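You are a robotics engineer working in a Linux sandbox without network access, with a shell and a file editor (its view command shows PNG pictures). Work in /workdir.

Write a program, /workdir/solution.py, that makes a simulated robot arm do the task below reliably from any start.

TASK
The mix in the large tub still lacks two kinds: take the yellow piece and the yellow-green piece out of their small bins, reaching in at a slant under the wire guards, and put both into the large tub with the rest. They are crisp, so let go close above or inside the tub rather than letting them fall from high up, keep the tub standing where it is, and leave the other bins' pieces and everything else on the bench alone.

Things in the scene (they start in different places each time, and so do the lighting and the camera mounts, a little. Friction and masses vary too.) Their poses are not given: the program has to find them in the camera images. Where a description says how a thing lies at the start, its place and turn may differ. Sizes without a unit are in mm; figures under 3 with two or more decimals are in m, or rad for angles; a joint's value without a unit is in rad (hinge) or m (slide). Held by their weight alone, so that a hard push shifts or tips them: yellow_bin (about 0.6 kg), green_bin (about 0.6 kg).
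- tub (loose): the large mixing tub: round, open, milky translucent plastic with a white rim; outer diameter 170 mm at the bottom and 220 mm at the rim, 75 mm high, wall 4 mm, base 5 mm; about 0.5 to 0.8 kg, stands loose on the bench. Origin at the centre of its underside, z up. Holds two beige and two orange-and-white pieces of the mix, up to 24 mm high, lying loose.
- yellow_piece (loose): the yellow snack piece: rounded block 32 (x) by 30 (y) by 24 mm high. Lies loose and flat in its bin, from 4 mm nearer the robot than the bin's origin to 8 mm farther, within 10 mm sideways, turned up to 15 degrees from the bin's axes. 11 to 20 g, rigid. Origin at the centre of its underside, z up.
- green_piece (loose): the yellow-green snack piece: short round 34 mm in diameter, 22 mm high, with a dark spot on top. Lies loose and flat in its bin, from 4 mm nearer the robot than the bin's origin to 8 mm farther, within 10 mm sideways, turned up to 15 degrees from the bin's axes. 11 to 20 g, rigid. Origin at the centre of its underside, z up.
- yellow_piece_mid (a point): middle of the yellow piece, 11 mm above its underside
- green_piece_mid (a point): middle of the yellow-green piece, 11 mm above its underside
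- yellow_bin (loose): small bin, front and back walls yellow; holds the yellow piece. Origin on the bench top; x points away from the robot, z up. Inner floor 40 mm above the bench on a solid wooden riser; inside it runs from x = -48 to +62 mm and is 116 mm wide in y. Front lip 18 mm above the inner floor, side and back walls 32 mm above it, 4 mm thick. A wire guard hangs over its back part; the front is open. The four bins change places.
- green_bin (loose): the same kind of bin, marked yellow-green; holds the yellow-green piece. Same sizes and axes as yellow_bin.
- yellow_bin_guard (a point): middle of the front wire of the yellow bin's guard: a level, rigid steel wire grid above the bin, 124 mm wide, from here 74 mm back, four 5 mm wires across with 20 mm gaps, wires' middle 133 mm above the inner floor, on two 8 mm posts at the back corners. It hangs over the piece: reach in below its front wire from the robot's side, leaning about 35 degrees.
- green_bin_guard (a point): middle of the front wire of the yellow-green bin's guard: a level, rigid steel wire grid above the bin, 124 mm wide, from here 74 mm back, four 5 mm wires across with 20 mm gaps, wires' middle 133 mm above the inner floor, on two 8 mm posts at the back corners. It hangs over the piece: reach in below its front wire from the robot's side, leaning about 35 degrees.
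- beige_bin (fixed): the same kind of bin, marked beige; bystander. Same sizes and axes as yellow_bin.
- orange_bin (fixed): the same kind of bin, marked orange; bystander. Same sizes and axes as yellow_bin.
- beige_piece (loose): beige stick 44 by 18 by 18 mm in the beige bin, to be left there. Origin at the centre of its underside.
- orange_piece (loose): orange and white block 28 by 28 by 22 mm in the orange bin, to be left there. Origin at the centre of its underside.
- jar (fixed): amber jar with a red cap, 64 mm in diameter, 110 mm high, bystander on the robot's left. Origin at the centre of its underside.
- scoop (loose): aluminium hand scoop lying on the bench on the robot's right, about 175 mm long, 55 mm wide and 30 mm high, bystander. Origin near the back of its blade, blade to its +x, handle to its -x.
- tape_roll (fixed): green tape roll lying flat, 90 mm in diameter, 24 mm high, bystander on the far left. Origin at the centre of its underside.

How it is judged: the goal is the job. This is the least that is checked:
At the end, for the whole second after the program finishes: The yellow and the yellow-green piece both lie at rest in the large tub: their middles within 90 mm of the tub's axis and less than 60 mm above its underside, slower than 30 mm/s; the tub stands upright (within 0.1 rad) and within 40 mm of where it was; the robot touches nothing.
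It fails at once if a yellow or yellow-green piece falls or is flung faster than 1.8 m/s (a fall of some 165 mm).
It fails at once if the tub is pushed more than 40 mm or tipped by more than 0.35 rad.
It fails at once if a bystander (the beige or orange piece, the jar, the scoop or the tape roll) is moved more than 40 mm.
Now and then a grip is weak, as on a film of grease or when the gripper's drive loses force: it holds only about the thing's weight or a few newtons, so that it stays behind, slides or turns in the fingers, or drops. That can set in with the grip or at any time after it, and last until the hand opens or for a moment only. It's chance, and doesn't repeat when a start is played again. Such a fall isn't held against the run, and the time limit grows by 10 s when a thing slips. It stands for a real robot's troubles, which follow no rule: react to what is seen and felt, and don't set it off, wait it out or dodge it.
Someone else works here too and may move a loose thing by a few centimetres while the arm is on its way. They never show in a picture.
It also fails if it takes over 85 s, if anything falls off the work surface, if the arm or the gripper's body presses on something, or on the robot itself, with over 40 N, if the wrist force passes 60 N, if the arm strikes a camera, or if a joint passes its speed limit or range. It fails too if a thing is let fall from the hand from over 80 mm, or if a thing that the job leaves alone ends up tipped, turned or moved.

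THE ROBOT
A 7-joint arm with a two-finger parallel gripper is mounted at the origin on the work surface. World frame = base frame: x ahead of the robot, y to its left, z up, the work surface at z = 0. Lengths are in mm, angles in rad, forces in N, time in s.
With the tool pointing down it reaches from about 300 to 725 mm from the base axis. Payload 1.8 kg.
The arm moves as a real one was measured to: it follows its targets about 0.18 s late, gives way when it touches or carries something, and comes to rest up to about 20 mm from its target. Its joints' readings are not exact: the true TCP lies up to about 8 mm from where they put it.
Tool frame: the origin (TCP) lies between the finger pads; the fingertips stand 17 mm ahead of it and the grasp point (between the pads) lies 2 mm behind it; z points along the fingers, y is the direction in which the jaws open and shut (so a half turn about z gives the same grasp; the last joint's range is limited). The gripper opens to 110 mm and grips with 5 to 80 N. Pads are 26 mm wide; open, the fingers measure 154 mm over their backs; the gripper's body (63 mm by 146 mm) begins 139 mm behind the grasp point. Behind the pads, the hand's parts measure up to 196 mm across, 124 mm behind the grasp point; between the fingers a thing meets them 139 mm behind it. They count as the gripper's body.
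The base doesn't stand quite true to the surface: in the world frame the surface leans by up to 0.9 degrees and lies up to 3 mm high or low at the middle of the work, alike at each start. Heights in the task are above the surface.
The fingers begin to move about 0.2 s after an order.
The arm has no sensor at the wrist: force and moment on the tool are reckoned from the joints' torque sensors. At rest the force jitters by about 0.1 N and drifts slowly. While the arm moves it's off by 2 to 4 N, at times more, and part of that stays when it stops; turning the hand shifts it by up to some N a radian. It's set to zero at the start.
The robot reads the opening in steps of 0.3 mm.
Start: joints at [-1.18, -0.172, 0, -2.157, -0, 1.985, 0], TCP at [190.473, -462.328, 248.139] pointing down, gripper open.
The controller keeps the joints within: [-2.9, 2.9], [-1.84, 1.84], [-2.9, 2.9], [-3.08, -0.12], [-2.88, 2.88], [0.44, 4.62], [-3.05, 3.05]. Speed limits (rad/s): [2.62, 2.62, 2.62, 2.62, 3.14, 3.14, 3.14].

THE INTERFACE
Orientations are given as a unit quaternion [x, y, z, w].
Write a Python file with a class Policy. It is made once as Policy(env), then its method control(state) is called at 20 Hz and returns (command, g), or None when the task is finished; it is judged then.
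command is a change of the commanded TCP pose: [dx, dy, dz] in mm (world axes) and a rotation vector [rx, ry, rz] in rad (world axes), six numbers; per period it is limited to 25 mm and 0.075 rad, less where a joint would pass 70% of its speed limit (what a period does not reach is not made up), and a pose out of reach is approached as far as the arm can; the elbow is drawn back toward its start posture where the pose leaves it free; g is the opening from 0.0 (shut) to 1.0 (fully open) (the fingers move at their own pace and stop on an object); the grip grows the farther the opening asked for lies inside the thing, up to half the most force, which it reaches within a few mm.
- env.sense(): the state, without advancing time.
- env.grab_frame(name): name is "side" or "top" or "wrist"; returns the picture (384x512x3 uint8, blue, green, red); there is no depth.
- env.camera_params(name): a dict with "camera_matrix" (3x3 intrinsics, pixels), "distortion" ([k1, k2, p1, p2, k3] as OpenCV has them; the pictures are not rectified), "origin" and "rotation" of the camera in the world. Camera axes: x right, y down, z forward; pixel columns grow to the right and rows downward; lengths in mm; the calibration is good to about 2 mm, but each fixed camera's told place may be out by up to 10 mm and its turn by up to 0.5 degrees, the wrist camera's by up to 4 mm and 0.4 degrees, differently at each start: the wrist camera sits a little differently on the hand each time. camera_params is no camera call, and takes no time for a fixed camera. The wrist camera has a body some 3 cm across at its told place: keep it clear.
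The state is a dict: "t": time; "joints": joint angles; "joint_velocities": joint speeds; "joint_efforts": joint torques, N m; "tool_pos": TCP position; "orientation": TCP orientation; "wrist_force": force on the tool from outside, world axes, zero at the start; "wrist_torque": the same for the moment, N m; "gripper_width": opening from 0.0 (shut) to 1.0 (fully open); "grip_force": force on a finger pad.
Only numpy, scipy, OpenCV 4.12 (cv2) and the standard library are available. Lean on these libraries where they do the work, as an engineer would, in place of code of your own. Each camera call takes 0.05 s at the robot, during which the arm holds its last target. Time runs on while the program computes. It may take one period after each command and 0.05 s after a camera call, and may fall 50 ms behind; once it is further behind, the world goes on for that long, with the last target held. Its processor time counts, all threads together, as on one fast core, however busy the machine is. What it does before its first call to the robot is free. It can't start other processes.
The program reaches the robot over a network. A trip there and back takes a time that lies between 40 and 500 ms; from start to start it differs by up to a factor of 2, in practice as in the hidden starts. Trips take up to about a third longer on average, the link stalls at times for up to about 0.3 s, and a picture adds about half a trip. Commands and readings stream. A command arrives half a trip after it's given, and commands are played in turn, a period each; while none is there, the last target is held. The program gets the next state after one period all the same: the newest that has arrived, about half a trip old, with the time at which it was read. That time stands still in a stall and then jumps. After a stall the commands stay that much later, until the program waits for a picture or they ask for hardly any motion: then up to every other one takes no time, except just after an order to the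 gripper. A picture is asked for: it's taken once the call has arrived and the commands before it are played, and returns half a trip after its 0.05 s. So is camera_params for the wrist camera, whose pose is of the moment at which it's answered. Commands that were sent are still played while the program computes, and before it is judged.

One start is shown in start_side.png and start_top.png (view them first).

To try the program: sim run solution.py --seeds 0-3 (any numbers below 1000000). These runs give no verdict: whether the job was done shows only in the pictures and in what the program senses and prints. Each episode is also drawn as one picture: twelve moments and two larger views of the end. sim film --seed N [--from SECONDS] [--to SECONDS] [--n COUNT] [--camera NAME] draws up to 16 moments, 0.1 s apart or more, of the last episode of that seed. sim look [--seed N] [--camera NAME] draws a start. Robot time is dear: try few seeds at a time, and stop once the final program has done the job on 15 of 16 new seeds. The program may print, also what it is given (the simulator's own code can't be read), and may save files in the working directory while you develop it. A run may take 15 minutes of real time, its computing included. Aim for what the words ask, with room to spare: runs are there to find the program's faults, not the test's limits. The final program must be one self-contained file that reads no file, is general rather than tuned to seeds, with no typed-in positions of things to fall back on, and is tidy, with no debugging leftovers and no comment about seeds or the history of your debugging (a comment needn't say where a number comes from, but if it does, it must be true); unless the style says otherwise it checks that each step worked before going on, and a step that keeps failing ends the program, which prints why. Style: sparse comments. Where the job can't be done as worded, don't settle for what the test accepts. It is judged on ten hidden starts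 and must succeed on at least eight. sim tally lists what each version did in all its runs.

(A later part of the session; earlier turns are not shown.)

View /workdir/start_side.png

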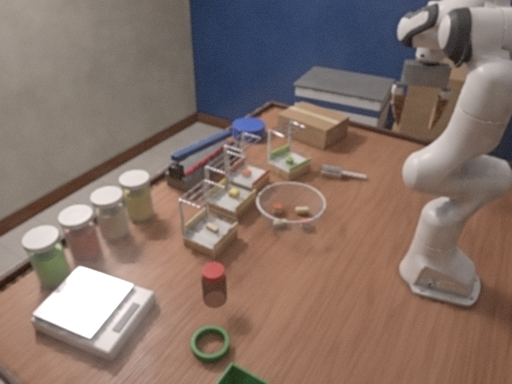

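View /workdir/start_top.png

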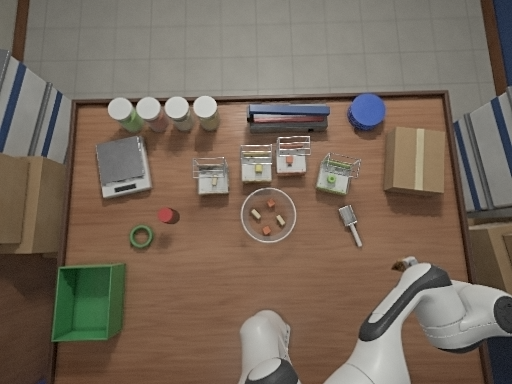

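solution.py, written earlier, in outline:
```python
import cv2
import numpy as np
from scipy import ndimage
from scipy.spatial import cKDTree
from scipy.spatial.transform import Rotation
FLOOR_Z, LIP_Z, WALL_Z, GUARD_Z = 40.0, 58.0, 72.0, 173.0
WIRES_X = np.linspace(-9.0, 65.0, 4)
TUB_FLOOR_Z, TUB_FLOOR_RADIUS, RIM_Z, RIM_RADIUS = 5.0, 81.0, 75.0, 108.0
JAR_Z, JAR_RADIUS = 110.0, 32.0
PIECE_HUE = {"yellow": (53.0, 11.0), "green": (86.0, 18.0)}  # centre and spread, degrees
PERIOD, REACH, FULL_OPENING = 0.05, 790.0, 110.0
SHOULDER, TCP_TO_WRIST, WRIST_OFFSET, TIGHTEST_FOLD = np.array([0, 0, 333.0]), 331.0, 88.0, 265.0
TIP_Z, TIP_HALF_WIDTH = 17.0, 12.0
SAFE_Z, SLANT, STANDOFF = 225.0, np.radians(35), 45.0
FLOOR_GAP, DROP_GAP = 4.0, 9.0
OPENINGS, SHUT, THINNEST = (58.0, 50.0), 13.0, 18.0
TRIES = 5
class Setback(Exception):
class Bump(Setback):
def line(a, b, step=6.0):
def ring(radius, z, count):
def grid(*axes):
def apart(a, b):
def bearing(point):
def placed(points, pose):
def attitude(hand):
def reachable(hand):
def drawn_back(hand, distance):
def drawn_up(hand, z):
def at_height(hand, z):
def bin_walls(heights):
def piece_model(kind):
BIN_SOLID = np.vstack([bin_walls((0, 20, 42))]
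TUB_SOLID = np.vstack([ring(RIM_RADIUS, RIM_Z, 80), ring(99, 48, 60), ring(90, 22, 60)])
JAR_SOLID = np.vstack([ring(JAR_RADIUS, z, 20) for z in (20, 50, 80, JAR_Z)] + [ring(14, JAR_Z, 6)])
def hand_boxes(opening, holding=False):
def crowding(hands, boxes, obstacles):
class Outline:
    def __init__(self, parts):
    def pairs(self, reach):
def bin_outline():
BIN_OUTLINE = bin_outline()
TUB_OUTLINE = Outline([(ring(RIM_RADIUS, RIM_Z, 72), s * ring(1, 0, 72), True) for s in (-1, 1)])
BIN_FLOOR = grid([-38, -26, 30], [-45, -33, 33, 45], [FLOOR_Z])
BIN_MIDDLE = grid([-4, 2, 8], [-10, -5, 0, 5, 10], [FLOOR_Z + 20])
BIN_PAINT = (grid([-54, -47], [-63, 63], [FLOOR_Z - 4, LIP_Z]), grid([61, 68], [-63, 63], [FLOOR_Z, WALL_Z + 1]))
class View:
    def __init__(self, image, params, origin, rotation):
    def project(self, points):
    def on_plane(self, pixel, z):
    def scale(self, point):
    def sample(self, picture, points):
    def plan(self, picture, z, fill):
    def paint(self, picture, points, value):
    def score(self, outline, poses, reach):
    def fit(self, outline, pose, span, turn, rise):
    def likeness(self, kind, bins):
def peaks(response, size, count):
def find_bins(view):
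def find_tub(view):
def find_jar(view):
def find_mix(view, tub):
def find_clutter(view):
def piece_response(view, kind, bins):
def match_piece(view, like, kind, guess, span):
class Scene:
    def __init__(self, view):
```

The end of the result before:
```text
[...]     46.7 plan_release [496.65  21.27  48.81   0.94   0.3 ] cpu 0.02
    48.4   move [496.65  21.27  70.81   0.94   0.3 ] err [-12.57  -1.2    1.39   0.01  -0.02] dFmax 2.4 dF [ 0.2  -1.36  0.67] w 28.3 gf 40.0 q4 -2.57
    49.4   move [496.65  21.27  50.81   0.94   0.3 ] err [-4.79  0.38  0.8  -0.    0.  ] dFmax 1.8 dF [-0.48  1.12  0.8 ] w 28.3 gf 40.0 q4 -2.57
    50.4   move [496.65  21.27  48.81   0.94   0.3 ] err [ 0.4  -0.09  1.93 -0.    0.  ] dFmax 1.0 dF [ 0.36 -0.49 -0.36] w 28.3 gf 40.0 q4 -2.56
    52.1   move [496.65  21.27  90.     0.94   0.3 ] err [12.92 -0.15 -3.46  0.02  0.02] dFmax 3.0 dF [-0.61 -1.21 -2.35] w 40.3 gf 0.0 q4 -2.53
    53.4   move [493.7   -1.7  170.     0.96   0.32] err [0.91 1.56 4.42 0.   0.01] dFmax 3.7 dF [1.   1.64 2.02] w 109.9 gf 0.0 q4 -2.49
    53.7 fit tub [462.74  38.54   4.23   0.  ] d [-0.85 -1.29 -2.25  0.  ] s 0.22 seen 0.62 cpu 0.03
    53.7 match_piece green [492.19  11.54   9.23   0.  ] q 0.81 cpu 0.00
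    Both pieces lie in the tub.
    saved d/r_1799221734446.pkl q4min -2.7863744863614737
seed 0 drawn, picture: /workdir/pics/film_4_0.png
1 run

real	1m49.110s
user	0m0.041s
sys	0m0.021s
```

```bash
cd /workdir; cat > vw.py <<'E'
import pickle,sys,cv2,numpy as np
from solution import *
def load(fn):
    L,P,lens,off,q,sc=pickle.load(open(fn,'rb')); return L,P,lens,off,Rotation.from_quat(q),sc
if __name__=='__main__':
    L,P,lens,off,ct,sc=load(sys.argv[1]); c=[]
    for n,im,st in P:
        im=im.copy(); cv2.putText(im,f"{st['t']:.1f}",(5,20),0,.7,(255,255,255),2); c.append(im)
    while len(c)%4: c.append(c[0]*0)
    cv2.imwrite('m.png',np.vstack([np.hstack(c[i:i+4]) for i in range(0,len(c),4)]))
    if len(sys.argv)>2:
      np.set_printoptions(precision=1,suppress=True,linewidth=170)
      for st,r in L:
        if float(sys.argv[2])<st['t']<float(sys.argv[3]): print(round(st['t'],2),st['tool_pos'],r[0][:3],round(r[1]*110),round(st['gripper_width']*110,1),round(st['grip_force'],1),st['wrist_force'])
E
python3 vw.py d/r_1799221734446.pkl 30.6 32.5;python3 vw.py d/r_1799221734446.pkl 5.6 7.6; python3 vw.py d/r_1799221734446.pkl 10 11.4
```

View /workdir/m.png

View /workdir/pics/film_4_0.png

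```text
30.63 [705.2 132.6  65.2] [0. 0. 0.] 58 57.9 0.0 [-4.4 -2.2 -2.7]
30.68 [705.2 132.8  64.8] [0. 0. 0.] 58 57.9 0.0 [-4.5 -2.1 -2.6]
30.73 [705.3 132.8  64.5] [0. 0. 0.] 58 57.9 0.0 [-4.4 -2.1 -2.5]
30.77 [705.4 132.8  64.4] [0. 0. 0.] 58 57.9 0.0 [-4.4 -2.  -2.4]
30.83 [705.5 132.7  64.3] [0. 0. 0.] 13 57.9 0.0 [-4.4 -2.  -2.1]
30.88 [705.6 132.6  64.4] [0. 0. 0.] 13 57.9 0.0 [-4.6 -2.2 -2.1]
30.93 [705.8 132.5  64.5] [0. 0. 0.] 13 57.9 0.0 [-4.6 -2.1 -2. ]
30.98 [705.9 132.4  64.5] [0. 0. 0.] 13 57.9 0.0 [-4.6 -2.2 -2.1]
31.03 [705.9 132.3  64.6] [0. 0. 0.] 13 57.9 0.0 [-4.6 -2.3 -2.2]
31.08 [706.  132.2  64.6] [0. 0. 0.] 13 57.9 0.0 [-4.6 -2.2 -2.2]
31.12 [706.1 132.2  64.7] [0. 0. 0.] 13 57.9 0.0 [-4.6 -2.2 -2.1]
31.18 [706.2 132.1  64.7] [0. 0. 0.] 13 57.9 0.0 [-4.5 -2.1 -2.2]
31.23 [706.2 132.1  64.8] [0. 0. 0.] 13 57.9 0.0 [-4.5 -2.2 -2.3]
31.28 [706.3 132.1  64.8] [0. 0. 0.] 13 57.9 0.0 [-4.3 -2.2 -2.3]
31.33 [706.4 132.   64.9] [0. 0. 0.] 13 57.9 0.0 [-4.3 -2.2 -2.3]
31.38 [706.4 132.   64.9] [0. 0. 0.] 13 57.9 0.0 [-4.4 -2.1 -2.4]
31.43 [706.5 132.   65. ] [0. 0. 0.] 13 53.3 0.0 [-4.4 -2.2 -2.4]
31.48 [706.5 131.9  65. ] [0. 0. 0.] 13 41.1 0.0 [-4.4 -2.1 -2.4]
31.53 [706.6 131.9  65. ] [0. 0. 0.] 13 28.3 40.1 [-4.4 -2.1 -2.4]
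31.58 [706.6 131.8  65. ] [0. 0. 0.] 13 28.1 40.0 [-4.5 -2.1 -2.4]
31.62 [706.7 131.8  65.1] [0. 0. 0.] 13 28.1 40.0 [-4.6 -2.1 -2.3]
31.68 [706.7 131.8  65.1] [0. 0. 0.] 13 28.1 40.0 [-4.5 -2.1 -2.3]
31.73 [706.7 131.8  65.1] [0. 0. 0.] 13 28.1 40.0 [-4.5 -2.2 -2.4]
31.77 [706.8 131.7  65. ] [0. 0. 0.] 13 28.1 40.0 [-4.5 -2.1 -2.2]
31.82 [706.8 131.7  65.1] [0. 0. 0.] 50 28.1 40.0 [-4.5 -2.1 -2.2]
31.82 [706.8 131.7  65.1] [0. 0. 0.] 50 28.1 40.0 [-4.5 -2.1 -2.2]
31.82 [706.8 131.7  65.1] [0. 0. 0.] 50 28.1 40.0 [-4.5 -2.1 -2.2]
31.82 [706.8 131.7  65.1] [0. 0. 0.] 50 28.1 40.0 [-4.5 -2.1 -2.2]
32.02 [707.  131.5  65.1] [0. 0. 0.] 50 28.1 40.0 [-4.4 -2.1 -2.2]
32.08 [707.  131.5  65.1] [0. 0. 0.] 50 28.1 40.0 [-4.3 -2.  -2.3]
32.13 [707.  131.5  65.1] [0. 0. 0.] 50 28.1 40.0 [-4.4 -2.1 -2.3]
32.18 [707.1 131.4  65.1] [0. 0. 0.] 50 28.1 40.0 [-4.4 -2.2 -2.2]
32.23 [707.1 131.4  65.1] [0. 0. 0.] 50 28.1 40.0 [-4.4 -2.  -2.2]
32.28 [707.1 131.4  65.1] [-0.9 -0.1  1.4] 50 28.1 40.0 [-4.3 -2.  -2.2]
32.32 [707.1 131.3  65.1] [-1.9 -0.3  2.7] 50 28.1 40.0 [-4.4 -2.  -2.2]
32.38 [707.2 131.3  65.1] [-2.8 -0.4  4.1] 50 28.1 40.0 [-4.5 -1.9 -2.3]
32.42 [707.2 131.2  65.1] [-3.8 -0.6  5.5] 50 31.2 5.2 [-4.4 -1.9 -2.3]
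32.47 [707.2 131.2  65.1] [-4.7 -0.7  6.8] 50 41.1 0.0 [-4.5 -2.  -2.3]
5.63 [608.6 -73.3 125.6] [0. 0. 0.] 58 57.9 0.0 [-4.7 -1.9 -2.7]
5.68 [608.7 -72.7 125.6] [0. 0. 0.] 58 57.9 0.0 [-4.8 -2.2 -2.6]
5.73 [608.8 -72.2 125.7] [0. 0. 0.] 58 57.9 0.0 [-4.4 -2.3 -2.4]
5.78 [608.9 -71.8 125.7] [0. 0. 0.] 58 57.9 0.0 [-4.6 -2.1 -2.7]
5.83 [609.  -71.5 125.7] [0. 0. 0.] 58 57.9 0.0 [-4.5 -2.  -3. ]
5.87 [609.1 -71.3 125.8] [0. 0. 0.] 58 57.9 0.0 [-4.3 -2.  -2.8]
5.92 [609.3 -71.2 125.9] [0. 0. 0.] 58 57.9 0.0 [-4.3 -2.3 -3. ]
5.97 [609.5 -71.1 126. ] [0. 0. 0.] 58 57.9 0.0 [-4.3 -2.3 -2.8]
6.03 [609.7 -70.9 126.2] [0. 0. 0.] 58 57.9 0.0 [-4.4 -2.  -3. ]
6.08 [609.9 -70.7 126.3] [0. 0. 0.] 58 57.9 0.0 [-4.4 -1.9 -3.2]
6.12 [610.1 -70.5 126.4] [0. 0. 0.] 58 57.9 0.0 [-4.4 -1.8 -3.5]
6.17 [610.4 -70.3 126.6] [0. 0. 0.] 58 57.9 0.0 [-4.2 -1.7 -3.4]
6.23 [610.6 -70.2 126.8] [0. 0. 0.] 58 57.9 0.0 [-4.1 -2.  -3.5]
6.28 [610.8 -70.2 126.9] [0. 0. 0.] 58 57.9 0.0 [-4.1 -1.8 -3.6]
6.32 [611.  -70.2 127.1] [0. 0. 0.] 58 57.9 0.0 [-4.1 -1.7 -3.6]
6.38 [611.3 -70.3 127.3] [0. 0. 0.] 58 57.9 0.0 [-4.  -1.6 -3.5]
6.43 [611.5 -70.4 127.4] [0. 0. 0.] 58 57.9 0.0 [-4.1 -1.7 -3.5]
6.47 [611.7 -70.5 127.5] [0. 0. 0.] 58 57.9 0.0 [-4.2 -1.6 -3.4]
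6.53 [611.9 -70.6 127.7] [0. 0. 0.] 58 57.9 0.0 [-4.1 -1.7 -3.4]
6.58 [612.1 -70.6 127.8] [0. 0. 0.] 58 57.9 0.0 [-4.2 -1.5 -3.5]
6.62 [612.3 -70.7 128. ] [0. 0. 0.] 58 57.9 0.0 [-4.3 -1.5 -3.4]
6.68 [612.5 -70.7 128.1] [0. 0. 0.] 58 57.9 0.0 [-4.2 -1.3 -3.5]
6.73 [612.7 -70.7 128.3] [0. 0. 0.] 58 57.9 0.0 [-4.1 -1.3 -3.5]
6.78 [612.9 -70.8 128.3] [0. 0. 0.] 58 57.9 0.0 [-4.4 -1.2 -3.5]
6.83 [613.  -70.8 128.4] [ 0.7  0.1 -2.7] 58 57.9 0.0 [-4.5 -1.1 -3.6]
7.32 [613.9 -70.7 128.5] [ 0.7  0.1 -2.7] 58 57.9 0.0 [-4.6 -1.  -3.5]
7.37 [613.9 -70.8 128.4] [ 0.7  0.1 -2.7] 58 57.9 0.0 [-4.6 -0.9 -3.5]
7.42 [613.9 -70.8 128.4] [ 0.7  0.1 -2.7] 58 57.9 0.0 [-4.6 -1.  -3.6]
7.47 [613.9 -70.9 128.4] [ 0.7  0.1 -2.7] 58 57.9 0.0 [-4.4 -1.1 -3.6]
7.52 [613.8 -70.9 128.4] [ 0.7  0.1 -2.7] 58 57.9 0.0 [-4.3 -0.9 -3.3]
7.57 [613.7 -71.1 128.1] [ 0.7  0.1 -2.7] 58 57.9 0.0 [-4.2 -0.9 -3. ]
10.06 [643.7 -72.5  64.9] [0. 0. 0.] 13 57.9 0.0 [-4.8 -2.3 -2. ]
10.11 [643.7 -72.5  64.8] [0. 0. 0.] 13 57.9 0.0 [-5.1 -2.3 -1.8]
10.15 [643.7 -72.4  64.7] [0. 0. 0.] 13 57.9 0.0 [-4.8 -2.3 -1.8]
10.22 [643.8 -72.3  64.7] [0. 0. 0.] 13 57.9 0.0 [-4.9 -2.4 -1.9]
10.27 [643.8 -72.3  64.7] [0. 0. 0.] 13 57.9 0.0 [-4.8 -2.4 -1.9]
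10.32 [643.8 -72.3  64.7] [0. 0. 0.] 13 57.9 0.0 [-4.8 -2.5 -1.9]
10.37 [643.9 -72.3  64.7] [0. 0. 0.] 13 57.9 0.0 [-4.9 -2.4 -1.8]
10.42 [643.9 -72.3  64.7] [0. 0. 0.] 13 57.9 0.0 [-4.9 -2.5 -1.8]
10.46 [643.9 -72.3  64.7] [0. 0. 0.] 13 57.4 0.0 [-4.8 -2.4 -1.8]
10.51 [644.  -72.3  64.8] [0. 0. 0.] 13 46.5 0.0 [-4.8 -2.3 -1.9]
10.57 [644.  -72.4  64.8] [0. 0. 0.] 13 27.8 42.3 [-4.8 -2.4 -1.8]
10.61 [644.  -72.4  64.8] [0. 0. 0.] 13 27.8 40.0 [-4.9 -2.4 -1.7]
10.67 [644.  -72.3  64.8] [0. 0. 0.] 13 27.8 40.0 [-4.8 -2.4 -1.8]
10.71 [644.1 -72.4  64.8] [-0.9  0.1  1.3] 13 27.8 40.0 [-4.8 -2.4 -1.9]
10.76 [644.1 -72.4  64.8] [-1.8  0.2  2.6] 13 26.8 40.9 [-4.9 -2.4 -1.6]
10.81 [644.1 -72.4  64.8] [-2.7  0.3  3.9] 13 29.1 6.6 [-4.9 -2.4 -1.7]
10.87 [644.2 -72.4  64.8] [-3.6  0.5  5.2] 13 29.6 1.9 [-4.8 -2.3 -1.7]
10.91 [644.2 -72.4  64.8] [-4.6  0.6  6.6] 13 29.6 1.6 [-4.7 -2.3 -1.7]
10.97 [644.2 -72.4  64.8] [-4.5  0.6  6.5] 13 29.6 1.6 [-4.9 -2.3 -1.7]
11.01 [644.2 -72.4  64.8] [-4.4  0.6  6.4] 13 29.6 1.6 [-4.8 -2.3 -1.8]
11.07 [644.2 -72.4  64.8] [-4.4  0.5  6.3] 13 29.6 1.6 [-4.8 -2.3 -1.9]
11.11 [644.2 -72.5  64.8] [-4.3  0.5  6.2] 13 29.6 1.6 [-4.9 -2.3 -2. ]
11.15 [644.3 -72.6  64.9] [-4.2  0.5  6.1] 13 29.6 1.6 [-5.1 -2.3 -2.5]
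11.21 [644.7 -72.8  66. ] [-4.2  0.5  6.1] 13 29.6 1.6 [-4.8 -2.1 -3.4]
11.27 [645.4 -73.3  69.1] [-4.2  0.5  6.1] 13 26.5 40.0 [-4.9 -2.3 -4. ]
11.3 [645.6 -73.6  71.8] [-4.6  1.5  4.9] 13 26.5 40.0 [-4.8 -2.2 -4.3]
11.37 [645.  -74.   78.9] [-5.   2.5  3.6] 13 26.5 40.0 [-4.8 -2.2 -4.2]
```

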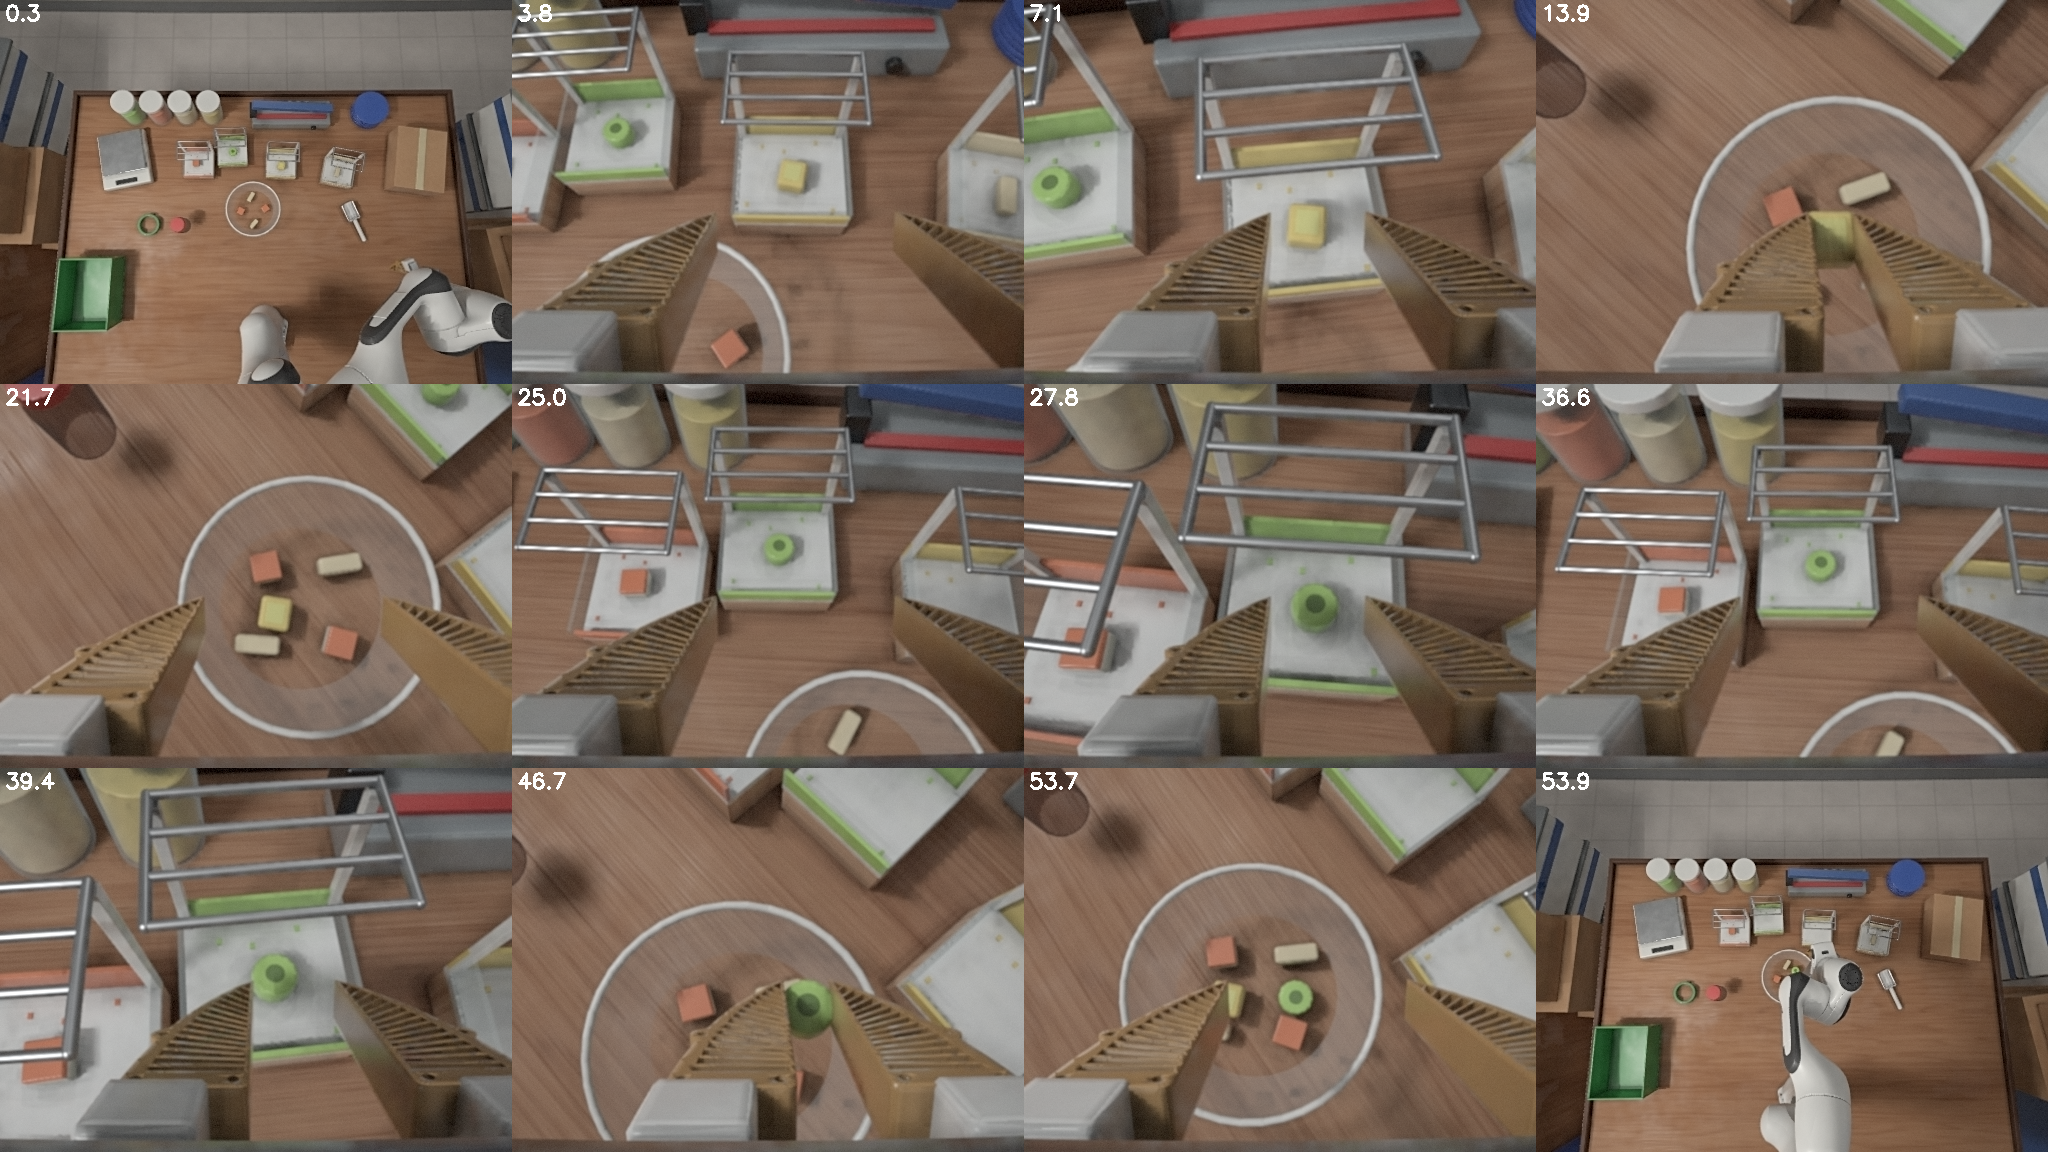

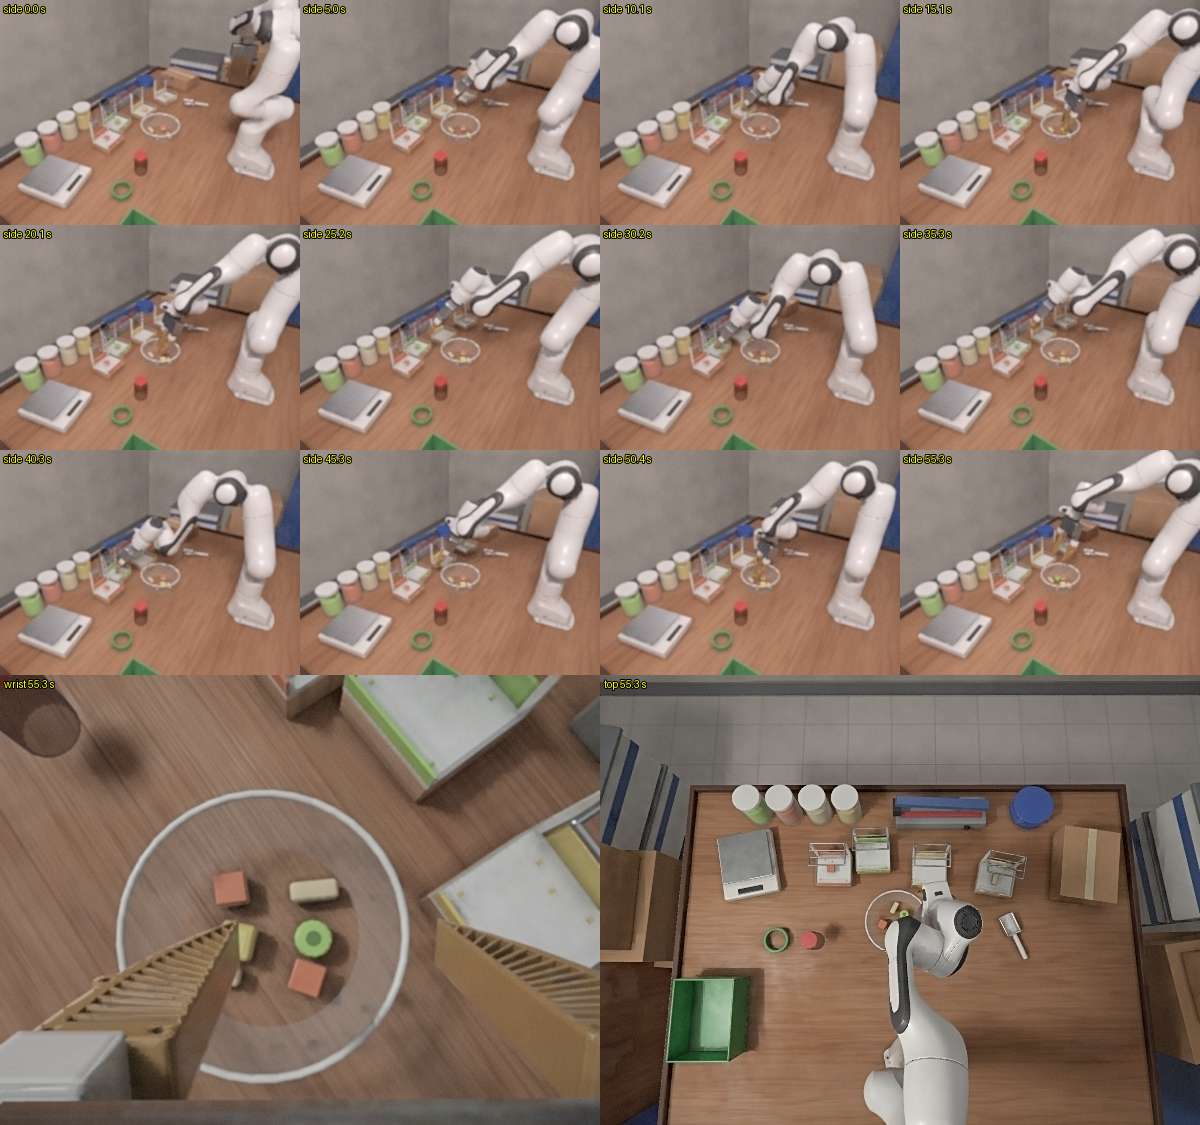

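```bash
cd /workdir; cat > t5.py <<'E'
from vw import *
np.set_printoptions(precision=2,suppress=True,linewidth=190)
L,P,*_=load(sys.argv[1])
C=L[0][0]['tool_pos'].copy(); 
for i,(st,r) in enumerate(L[:-1]):
    C+=r[0][:3]
    if i%3==0 and any(a<st['t']<b for a,b in eval(sys.argv[2])): print(round(st['t'],2),st['tool_pos'].round(),(st['tool_pos']-C).round(),st['joints'],st['joint_velocities'])
E
python3 t5.py d/r_1799221734446.pkl "[(2.5,7),(10.5,16),(43.5,46.5)]"
```

```text
2.58 [ 504. -101.  231.] [-31. -27.   6.] [-0.32 -0.52  0.13 -2.78  0.37  2.81 -0.4 ] [ 0.78  0.37 -0.29  0.    0.37  0.65 -0.53]
2.71 [519. -80. 225.] [-16.  -5.   0.] [-0.23 -0.47  0.09 -2.77  0.4   2.88 -0.46] [ 0.51  0.31 -0.24  0.02  0.17  0.38 -0.31]
2.88 [525. -73. 218.] [-9.  2. -7.] [-0.19 -0.43  0.07 -2.77  0.41  2.91 -0.48] [ 0.08  0.1  -0.1   0.04 -0.    0.04 -0.07]
3.02 [526. -75. 218.] [-8. -0. -7.] [-0.18 -0.43  0.06 -2.76  0.41  2.91 -0.49] [ 0.03  0.   -0.07  0.02 -0.    0.   -0.03]
3.17 [527. -76. 219.] [-8. -1. -6.] [-0.17 -0.43  0.05 -2.76  0.41  2.91 -0.49] [ 0.04  0.   -0.05  0.01 -0.    0.    0.  ]
3.33 [528. -75. 220.] [-7. -0. -5.] [-0.17 -0.43  0.04 -2.76  0.41  2.91 -0.49] [ 0.05  0.   -0.04 -0.    0.    0.   -0.  ]
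3.47 [528. -74. 220.] [-7.  0. -5.] [-0.16 -0.43  0.04 -2.76  0.41  2.91 -0.49] [ 0.04 -0.   -0.04 -0.   -0.    0.   -0.  ]
3.98 [528. -75. 220.] [-9. -5. -7.] [-0.15 -0.43  0.02 -2.76  0.4   2.91 -0.49] [ 0. -0. -0.  0. -0.  0. -0.]
4.12 [528. -75. 220.] [-18. -10.  -2.] [-0.15 -0.43  0.02 -2.76  0.4   2.91 -0.49] [ 0.    0.   -0.    0.   -0.02  0.   -0.  ]
4.28 [530. -74. 222.] [-30.  -9.  19.] [-0.16 -0.43  0.03 -2.76  0.38  2.92 -0.45] [-0.25 -0.    0.37 -0.   -0.3   0.1   0.64]
4.43 [535. -68. 225.] [-39.  -1.  43.] [-0.21 -0.43  0.12 -2.76  0.32  2.94 -0.33] [-0.38  0.08  0.62  0.   -0.34  0.22  0.83]
4.58 [542. -62. 219.] [-46.   7.  57.] [-0.25 -0.4   0.18 -2.76  0.29  2.99 -0.25] [-0.09  0.36  0.22  0.01 -0.13  0.43  0.29]
4.73 [552. -62. 199.] [-50.   8.  58.] [-0.25 -0.31  0.2  -2.75  0.27  3.07 -0.23] [-0.03  0.63  0.01  0.13 -0.12  0.49  0.06]
4.87 [564. -67. 179.] [-53.   5.  57.] [-0.26 -0.22  0.2  -2.73  0.25  3.13 -0.22] [-0.1   0.7   0.04  0.22 -0.21  0.45  0.11]
5.03 [580. -71. 154.] [-45.   2.  45.] [-0.31 -0.11  0.23 -2.69  0.17  3.2  -0.16] [-0.59  0.65  0.37  0.25 -1.19  0.37  0.9 ]
5.17 [594. -69. 139.] [-32.   4.  31.] [-0.36 -0.03  0.23 -2.65 -0.08  3.23  0.05] [-0.2   0.42 -0.2   0.26 -2.13  0.16  1.76]
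5.33 [603. -67. 132.] [-23.   6.  23.] [-0.33  0.02  0.14 -2.61 -0.42  3.25  0.32] [ 0.6   0.23 -0.95  0.26 -1.61  0.04  1.39]
5.47 [607. -72. 127.] [-19.   1.  19.] [-0.26  0.04  0.04 -2.58 -0.52  3.25  0.41] [ 0.32  0.11 -0.38  0.09 -0.07  0.01  0.06]
5.63 [609. -73. 126.] [-17.  -0.  17.] [-0.23  0.05  0.01 -2.58 -0.52  3.25  0.41] [ 0.14  0.01 -0.12  0.01  0.    0.   -0.  ]
5.78 [609. -72. 126.] [-17.   1.  17.] [-0.21  0.05 -0.01 -2.58 -0.52  3.25  0.41] [ 0.09 -0.   -0.07  0.    0.01  0.   -0.  ]
5.92 [609. -71. 126.] [-16.   2.  18.] [-0.2   0.05 -0.01 -2.58 -0.51  3.25  0.41] [ 0.08 -0.   -0.05 -0.    0.08  0.    0.  ]
6.08 [610. -71. 126.] [-16.   3.  18.] [-0.19  0.05 -0.02 -2.58 -0.5   3.25  0.41] [ 0.07  0.   -0.05 -0.    0.09 -0.   -0.  ]
6.23 [611. -70. 127.] [-15.   3.  19.] [-0.18  0.05 -0.03 -2.58 -0.48  3.25  0.41] [ 0.07  0.   -0.04  0.    0.12  0.   -0.08]
6.38 [611. -70. 127.] [-14.   3.  19.] [-0.17  0.05 -0.03 -2.58 -0.46  3.25  0.39] [ 0.06 -0.   -0.04 -0.    0.12  0.   -0.09]
6.53 [612. -71. 128.] [-14.   3.  19.] [-0.16  0.05 -0.04 -2.58 -0.45  3.25  0.38] [ 0.05  0.   -0.03 -0.    0.11  0.   -0.09]
6.68 [613. -71. 128.] [-13.   3.  20.] [-0.15  0.05 -0.04 -2.58 -0.43  3.25  0.37] [ 0.05 -0.   -0.03  0.    0.11  0.   -0.09]
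6.83 [613. -71. 128.] [-13.   2.  23.] [-0.15  0.05 -0.05 -2.58 -0.41  3.25  0.35] [ 0.05  0.   -0.03  0.    0.11  0.   -0.09]
10.57 [644. -72.  65.] [-17.   4.  19.] [-0.02  0.29 -0.12 -2.48 -0.13  3.38  0.14] [-0.02 -0.    0.03  0.    0.04  0.   -0.04]
10.71 [644. -72.  65.] [-16.   4.  18.] [-0.02  0.29 -0.11 -2.48 -0.12  3.38  0.13] [-0.01  0.    0.02 -0.    0.04  0.   -0.04]
10.87 [644. -72.  65.] [-7.  3.  6.] [-0.02  0.29 -0.11 -2.48 -0.11  3.38  0.13] [-0.01  0.    0.02  0.    0.04 -0.   -0.04]
11.01 [644. -72.  65.] [  6.   1. -13.] [-0.03  0.29 -0.11 -2.48 -0.11  3.38  0.12] [-0.01 -0.    0.02  0.    0.04 -0.   -0.04]
11.15 [644. -73.  65.] [ 19.  -0. -31.] [-0.03  0.29 -0.1  -2.48 -0.1   3.38  0.12] [ 0.   -0.01  0.01 -0.    0.04 -0.   -0.04]
11.3 [646. -74.  72.] [ 33.  -4. -41.] [-0.03  0.27 -0.1  -2.48 -0.1   3.38  0.11] [-0.   -0.21 -0.   -0.1   0.07  0.   -0.08]
11.47 [640. -74.  92.] [ 45. -15. -29.] [-0.02  0.21 -0.11 -2.51 -0.08  3.36  0.09] [ 0.23 -0.5  -0.2  -0.26  0.18 -0.22 -0.17]
11.62 [629. -75. 113.] [ 52. -32.  -7.] [ 0.09  0.13 -0.21 -2.56 -0.03  3.32  0.05] [ 1.29 -0.52 -1.21 -0.26  0.29 -0.26 -0.26]
11.77 [618. -69. 129.] [ 59. -42.   9.] [ 0.28  0.06 -0.39 -2.59 -0.04  3.28  0.03] [ 0.96 -0.45 -0.89 -0.24  0.1  -0.32 -0.43]
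11.92 [600. -59. 134.] [ 61. -48.  13.] [ 0.41 -0.01 -0.5  -2.63  0.03  3.23 -0.1 ] [ 0.65 -0.44 -0.54 -0.23  0.43 -0.42 -1.02]
12.07 [580. -45. 132.] [ 59. -51.  11.] [ 0.47 -0.07 -0.55 -2.66  0.06  3.16 -0.23] [ 0.2  -0.42 -0.17 -0.2  -0.   -0.49 -0.68]
12.21 [560. -31. 129.] [ 58. -53.   9.] [ 0.49 -0.13 -0.57 -2.69  0.06  3.08 -0.32] [ 0.06 -0.41 -0.01 -0.15  0.   -0.53 -0.65]
12.36 [540. -15. 129.] [ 57. -52.   8.] [ 0.5  -0.19 -0.57 -2.7   0.06  3.   -0.41] [ 0.06 -0.38 -0.   -0.11 -0.   -0.56 -0.61]
12.51 [521.   1. 129.] [ 55. -51.   8.] [ 0.5  -0.24 -0.56 -2.72  0.05  2.92 -0.5 ] [ 0.05 -0.33  0.03 -0.07 -0.06 -0.58 -0.54]
12.67 [500.  18. 129.] [ 42. -40.   8.] [ 0.51 -0.29 -0.56 -2.73  0.04  2.82 -0.58] [ 0.03 -0.28  0.09 -0.03 -0.04 -0.57 -0.51]
12.82 [481.  36. 130.] [ 23. -23.   9.] [ 0.52 -0.33 -0.54 -2.73  0.04  2.74 -0.66] [ 0.05 -0.21  0.12 -0.   -0.   -0.54 -0.46]
12.97 [466.  50. 131.] [ 8. -9. 10.] [ 0.52 -0.35 -0.52 -2.73  0.04  2.68 -0.71] [ 0.   -0.11  0.12 -0.    0.   -0.28 -0.24]
13.1 [462.  55. 132.] [ 3. -3. 11.] [ 0.52 -0.36 -0.51 -2.73  0.04  2.66 -0.73] [ 0.   -0.02  0.06 -0.01  0.   -0.04 -0.08]
13.26 [461.  57. 132.] [ 2. -2. 11.] [ 0.52 -0.36 -0.5  -2.73  0.04  2.66 -0.74] [-0.06 -0.    0.08 -0.01 -0.   -0.   -0.04]
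13.42 [460.  56. 132.] [ 2. -2. 11.] [ 0.5  -0.36 -0.49 -2.73  0.04  2.66 -0.74] [-0.1   0.    0.09 -0.01  0.06 -0.01 -0.06]
13.57 [460.  56. 132.] [ 1. -3. 12.] [ 0.49 -0.36 -0.47 -2.73  0.05  2.65 -0.75] [-0.09 -0.    0.1  -0.01  0.08 -0.01 -0.06]
14.03 [459.  56. 133.] [ 7. -3. 15.] [ 0.45 -0.36 -0.43 -2.73  0.08  2.65 -0.78] [-0.02 -0.    0.02 -0.    0.01  0.   -0.01]
14.18 [459.  56. 133.] [17. -5. 24.] [ 0.45 -0.36 -0.43 -2.73  0.08  2.65 -0.78] [-0.01  0.    0.01 -0.    0.02 -0.01 -0.04]
14.32 [456.  57. 132.] [17. -5. 39.] [ 0.45 -0.36 -0.43 -2.74  0.09  2.64 -0.81] [-0.01  0.   -0.   -0.01  0.12 -0.12 -0.44]
14.47 [448.  59. 127.] [ 9. -3. 54.] [ 0.45 -0.36 -0.43 -2.74  0.12  2.62 -0.89] [-0.   -0.   -0.05 -0.07  0.18 -0.09 -0.6 ]
14.62 [439.  59. 119.] [ 0. -3. 58.] [ 0.45 -0.36 -0.44 -2.75  0.15  2.62 -0.97] [ 0.01  0.05 -0.08 -0.12  0.28  0.   -0.48]
14.78 [433.  61. 105.] [-7. -1. 45.] [ 0.46 -0.34 -0.46 -2.77  0.2   2.65 -1.04] [ 0.15  0.26 -0.12 -0.11  0.44  0.33 -0.43]
14.91 [431.  62.  89.] [-8. -0. 29.] [ 0.48 -0.29 -0.47 -2.79  0.26  2.69 -1.09] [ 0.13  0.33 -0.05 -0.04  0.37  0.28 -0.31]
15.07 [430.  60.  75.] [-10.  -2.  16.] [ 0.5  -0.25 -0.47 -2.79  0.3   2.72 -1.12] [ 0.01  0.15 -0.    0.    0.09  0.08 -0.08]
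15.22 [429.  59.  73.] [-10.  -3.  13.] [ 0.5  -0.24 -0.47 -2.79  0.31  2.73 -1.13] [-0.   -0.    0.01  0.    0.05  0.   -0.04]
15.38 [429.  61.  73.] [-10.  -1.  13.] [ 0.49 -0.24 -0.47 -2.79  0.31  2.73 -1.14] [-0.03  0.    0.06  0.    0.06 -0.   -0.02]
15.52 [429.  62.  73.] [-10.   0.  14.] [ 0.49 -0.24 -0.46 -2.79  0.32  2.73 -1.14] [-0.07  0.    0.08  0.    0.05 -0.   -0.03]
15.67 [430.  62.  74.] [-10.   0.  14.] [ 0.48 -0.24 -0.45 -2.79  0.33  2.73 -1.14] [-0.08  0.    0.08  0.    0.05  0.   -0.04]
15.81 [430.  62.  74.] [-9.  0. 15.] [ 0.47 -0.24 -0.43 -2.79  0.34  2.73 -1.15] [-0.08 -0.    0.08 -0.    0.05 -0.   -0.03]
15.97 [431.  62.  75.] [-9. -0. 15.] [ 0.45 -0.24 -0.42 -2.79  0.34  2.73 -1.16] [-0.07  0.    0.08  0.    0.04 -0.   -0.03]
43.62 [707. 130.  63.] [ 2. -0.  7.] [ 0.42  0.44 -0.3  -2.19 -0.55  3.24  0.71] [ 0.03 -0.   -0.01 -0.02  0.16  0.01 -0.14]
43.78 [707. 130.  63.] [ 15.   0. -11.] [ 0.42  0.44 -0.3  -2.19 -0.53  3.24  0.69] [ 0.03 -0.   -0.01 -0.02  0.15  0.01 -0.13]
43.88 [707. 130.  63.] [ 28.   1. -31.] [ 0.42  0.44 -0.3  -2.2  -0.51  3.24  0.67] [ 0.06  0.   -0.05 -0.02  0.14  0.02 -0.12]
44.08 [704. 131.  69.] [ 38.   2. -44.] [ 0.45  0.43 -0.33 -2.21 -0.49  3.24  0.65] [ 0.22 -0.23 -0.19 -0.19  0.07  0.   -0.06]
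44.23 [699. 133.  82.] [ 49.  10. -42.] [ 0.48  0.39 -0.35 -2.24 -0.49  3.24  0.65] [ 0.19 -0.3  -0.18 -0.22  0.   -0.   -0.03]
44.38 [691. 133.  99.] [ 60.  22. -26.] [ 0.52  0.33 -0.39 -2.28 -0.49  3.23  0.64] [ 0.32 -0.43 -0.29 -0.27  0.   -0.16 -0.02]
44.53 [679. 132. 119.] [68. 35. -7.] [ 0.56  0.26 -0.42 -2.32 -0.49  3.19  0.64] [ 0.06 -0.52 -0.   -0.29  0.   -0.26 -0.22]
44.68 [664. 129. 133.] [73. 45.  8.] [ 0.52  0.18 -0.37 -2.37 -0.41  3.16  0.51] [-0.76 -0.49  0.84 -0.4   1.25 -0.16 -1.67]
44.83 [649. 116. 138.] [78. 45. 12.] [ 0.38  0.12 -0.22 -2.43 -0.17  3.14  0.2 ] [-0.86 -0.31  0.95 -0.31  1.86 -0.13 -2.26]
44.98 [635. 102. 136.] [83. 45. 11.] [ 0.28  0.08 -0.11 -2.46  0.11  3.11 -0.14] [-0.48 -0.23  0.57 -0.16  1.77 -0.31 -2.22]
45.12 [619.  93. 133.] [87. 49.  8.] [ 0.24  0.05 -0.06 -2.48  0.32  3.05 -0.43] [-0.19 -0.27  0.13 -0.09  1.26 -0.55 -1.97]
45.28 [597.  80. 132.] [85. 50.  7.] [ 0.21  0.   -0.06 -2.49  0.45  2.95 -0.69] [-0.16 -0.32 -0.1  -0.08  0.35 -0.69 -1.26]
45.43 [577.  67. 133.] [76. 44.  8.] [ 0.19 -0.05 -0.09 -2.51  0.47  2.84 -0.85] [-0.12 -0.3  -0.21 -0.06  0.   -0.71 -0.96]
45.58 [557.  54. 135.] [57. 32.  9.] [ 0.17 -0.09 -0.12 -2.51  0.47  2.74 -0.99] [-0.12 -0.24 -0.21 -0.03  0.   -0.69 -0.91]
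45.73 [538.  43. 135.] [38. 21. 10.] [ 0.15 -0.12 -0.15 -2.51  0.46  2.65 -1.11] [-0.13 -0.18 -0.17  0.   -0.18 -0.59 -0.67]
45.88 [524.  33. 137.] [24. 12. 11.] [ 0.14 -0.14 -0.17 -2.51  0.43  2.58 -1.18] [-0.08 -0.08 -0.05 -0.   -0.08 -0.23 -0.27]
46.03 [521.  31. 137.] [21. 10. 12.] [ 0.13 -0.14 -0.17 -2.51  0.43  2.56 -1.2 ] [-0.   -0.    0.   -0.   -0.01 -0.02 -0.05]
46.17 [520.  31. 137.] [20. 10. 11.] [ 0.13 -0.14 -0.17 -2.52  0.43  2.56 -1.21] [ 0.   -0.   -0.   -0.01 -0.    0.   -0.02]
46.33 [520.  32. 137.] [21. 11. 12.] [ 0.13 -0.14 -0.17 -2.52  0.43  2.56 -1.21] [ 0.   -0.    0.01 -0.   -0.   -0.   -0.  ]
```

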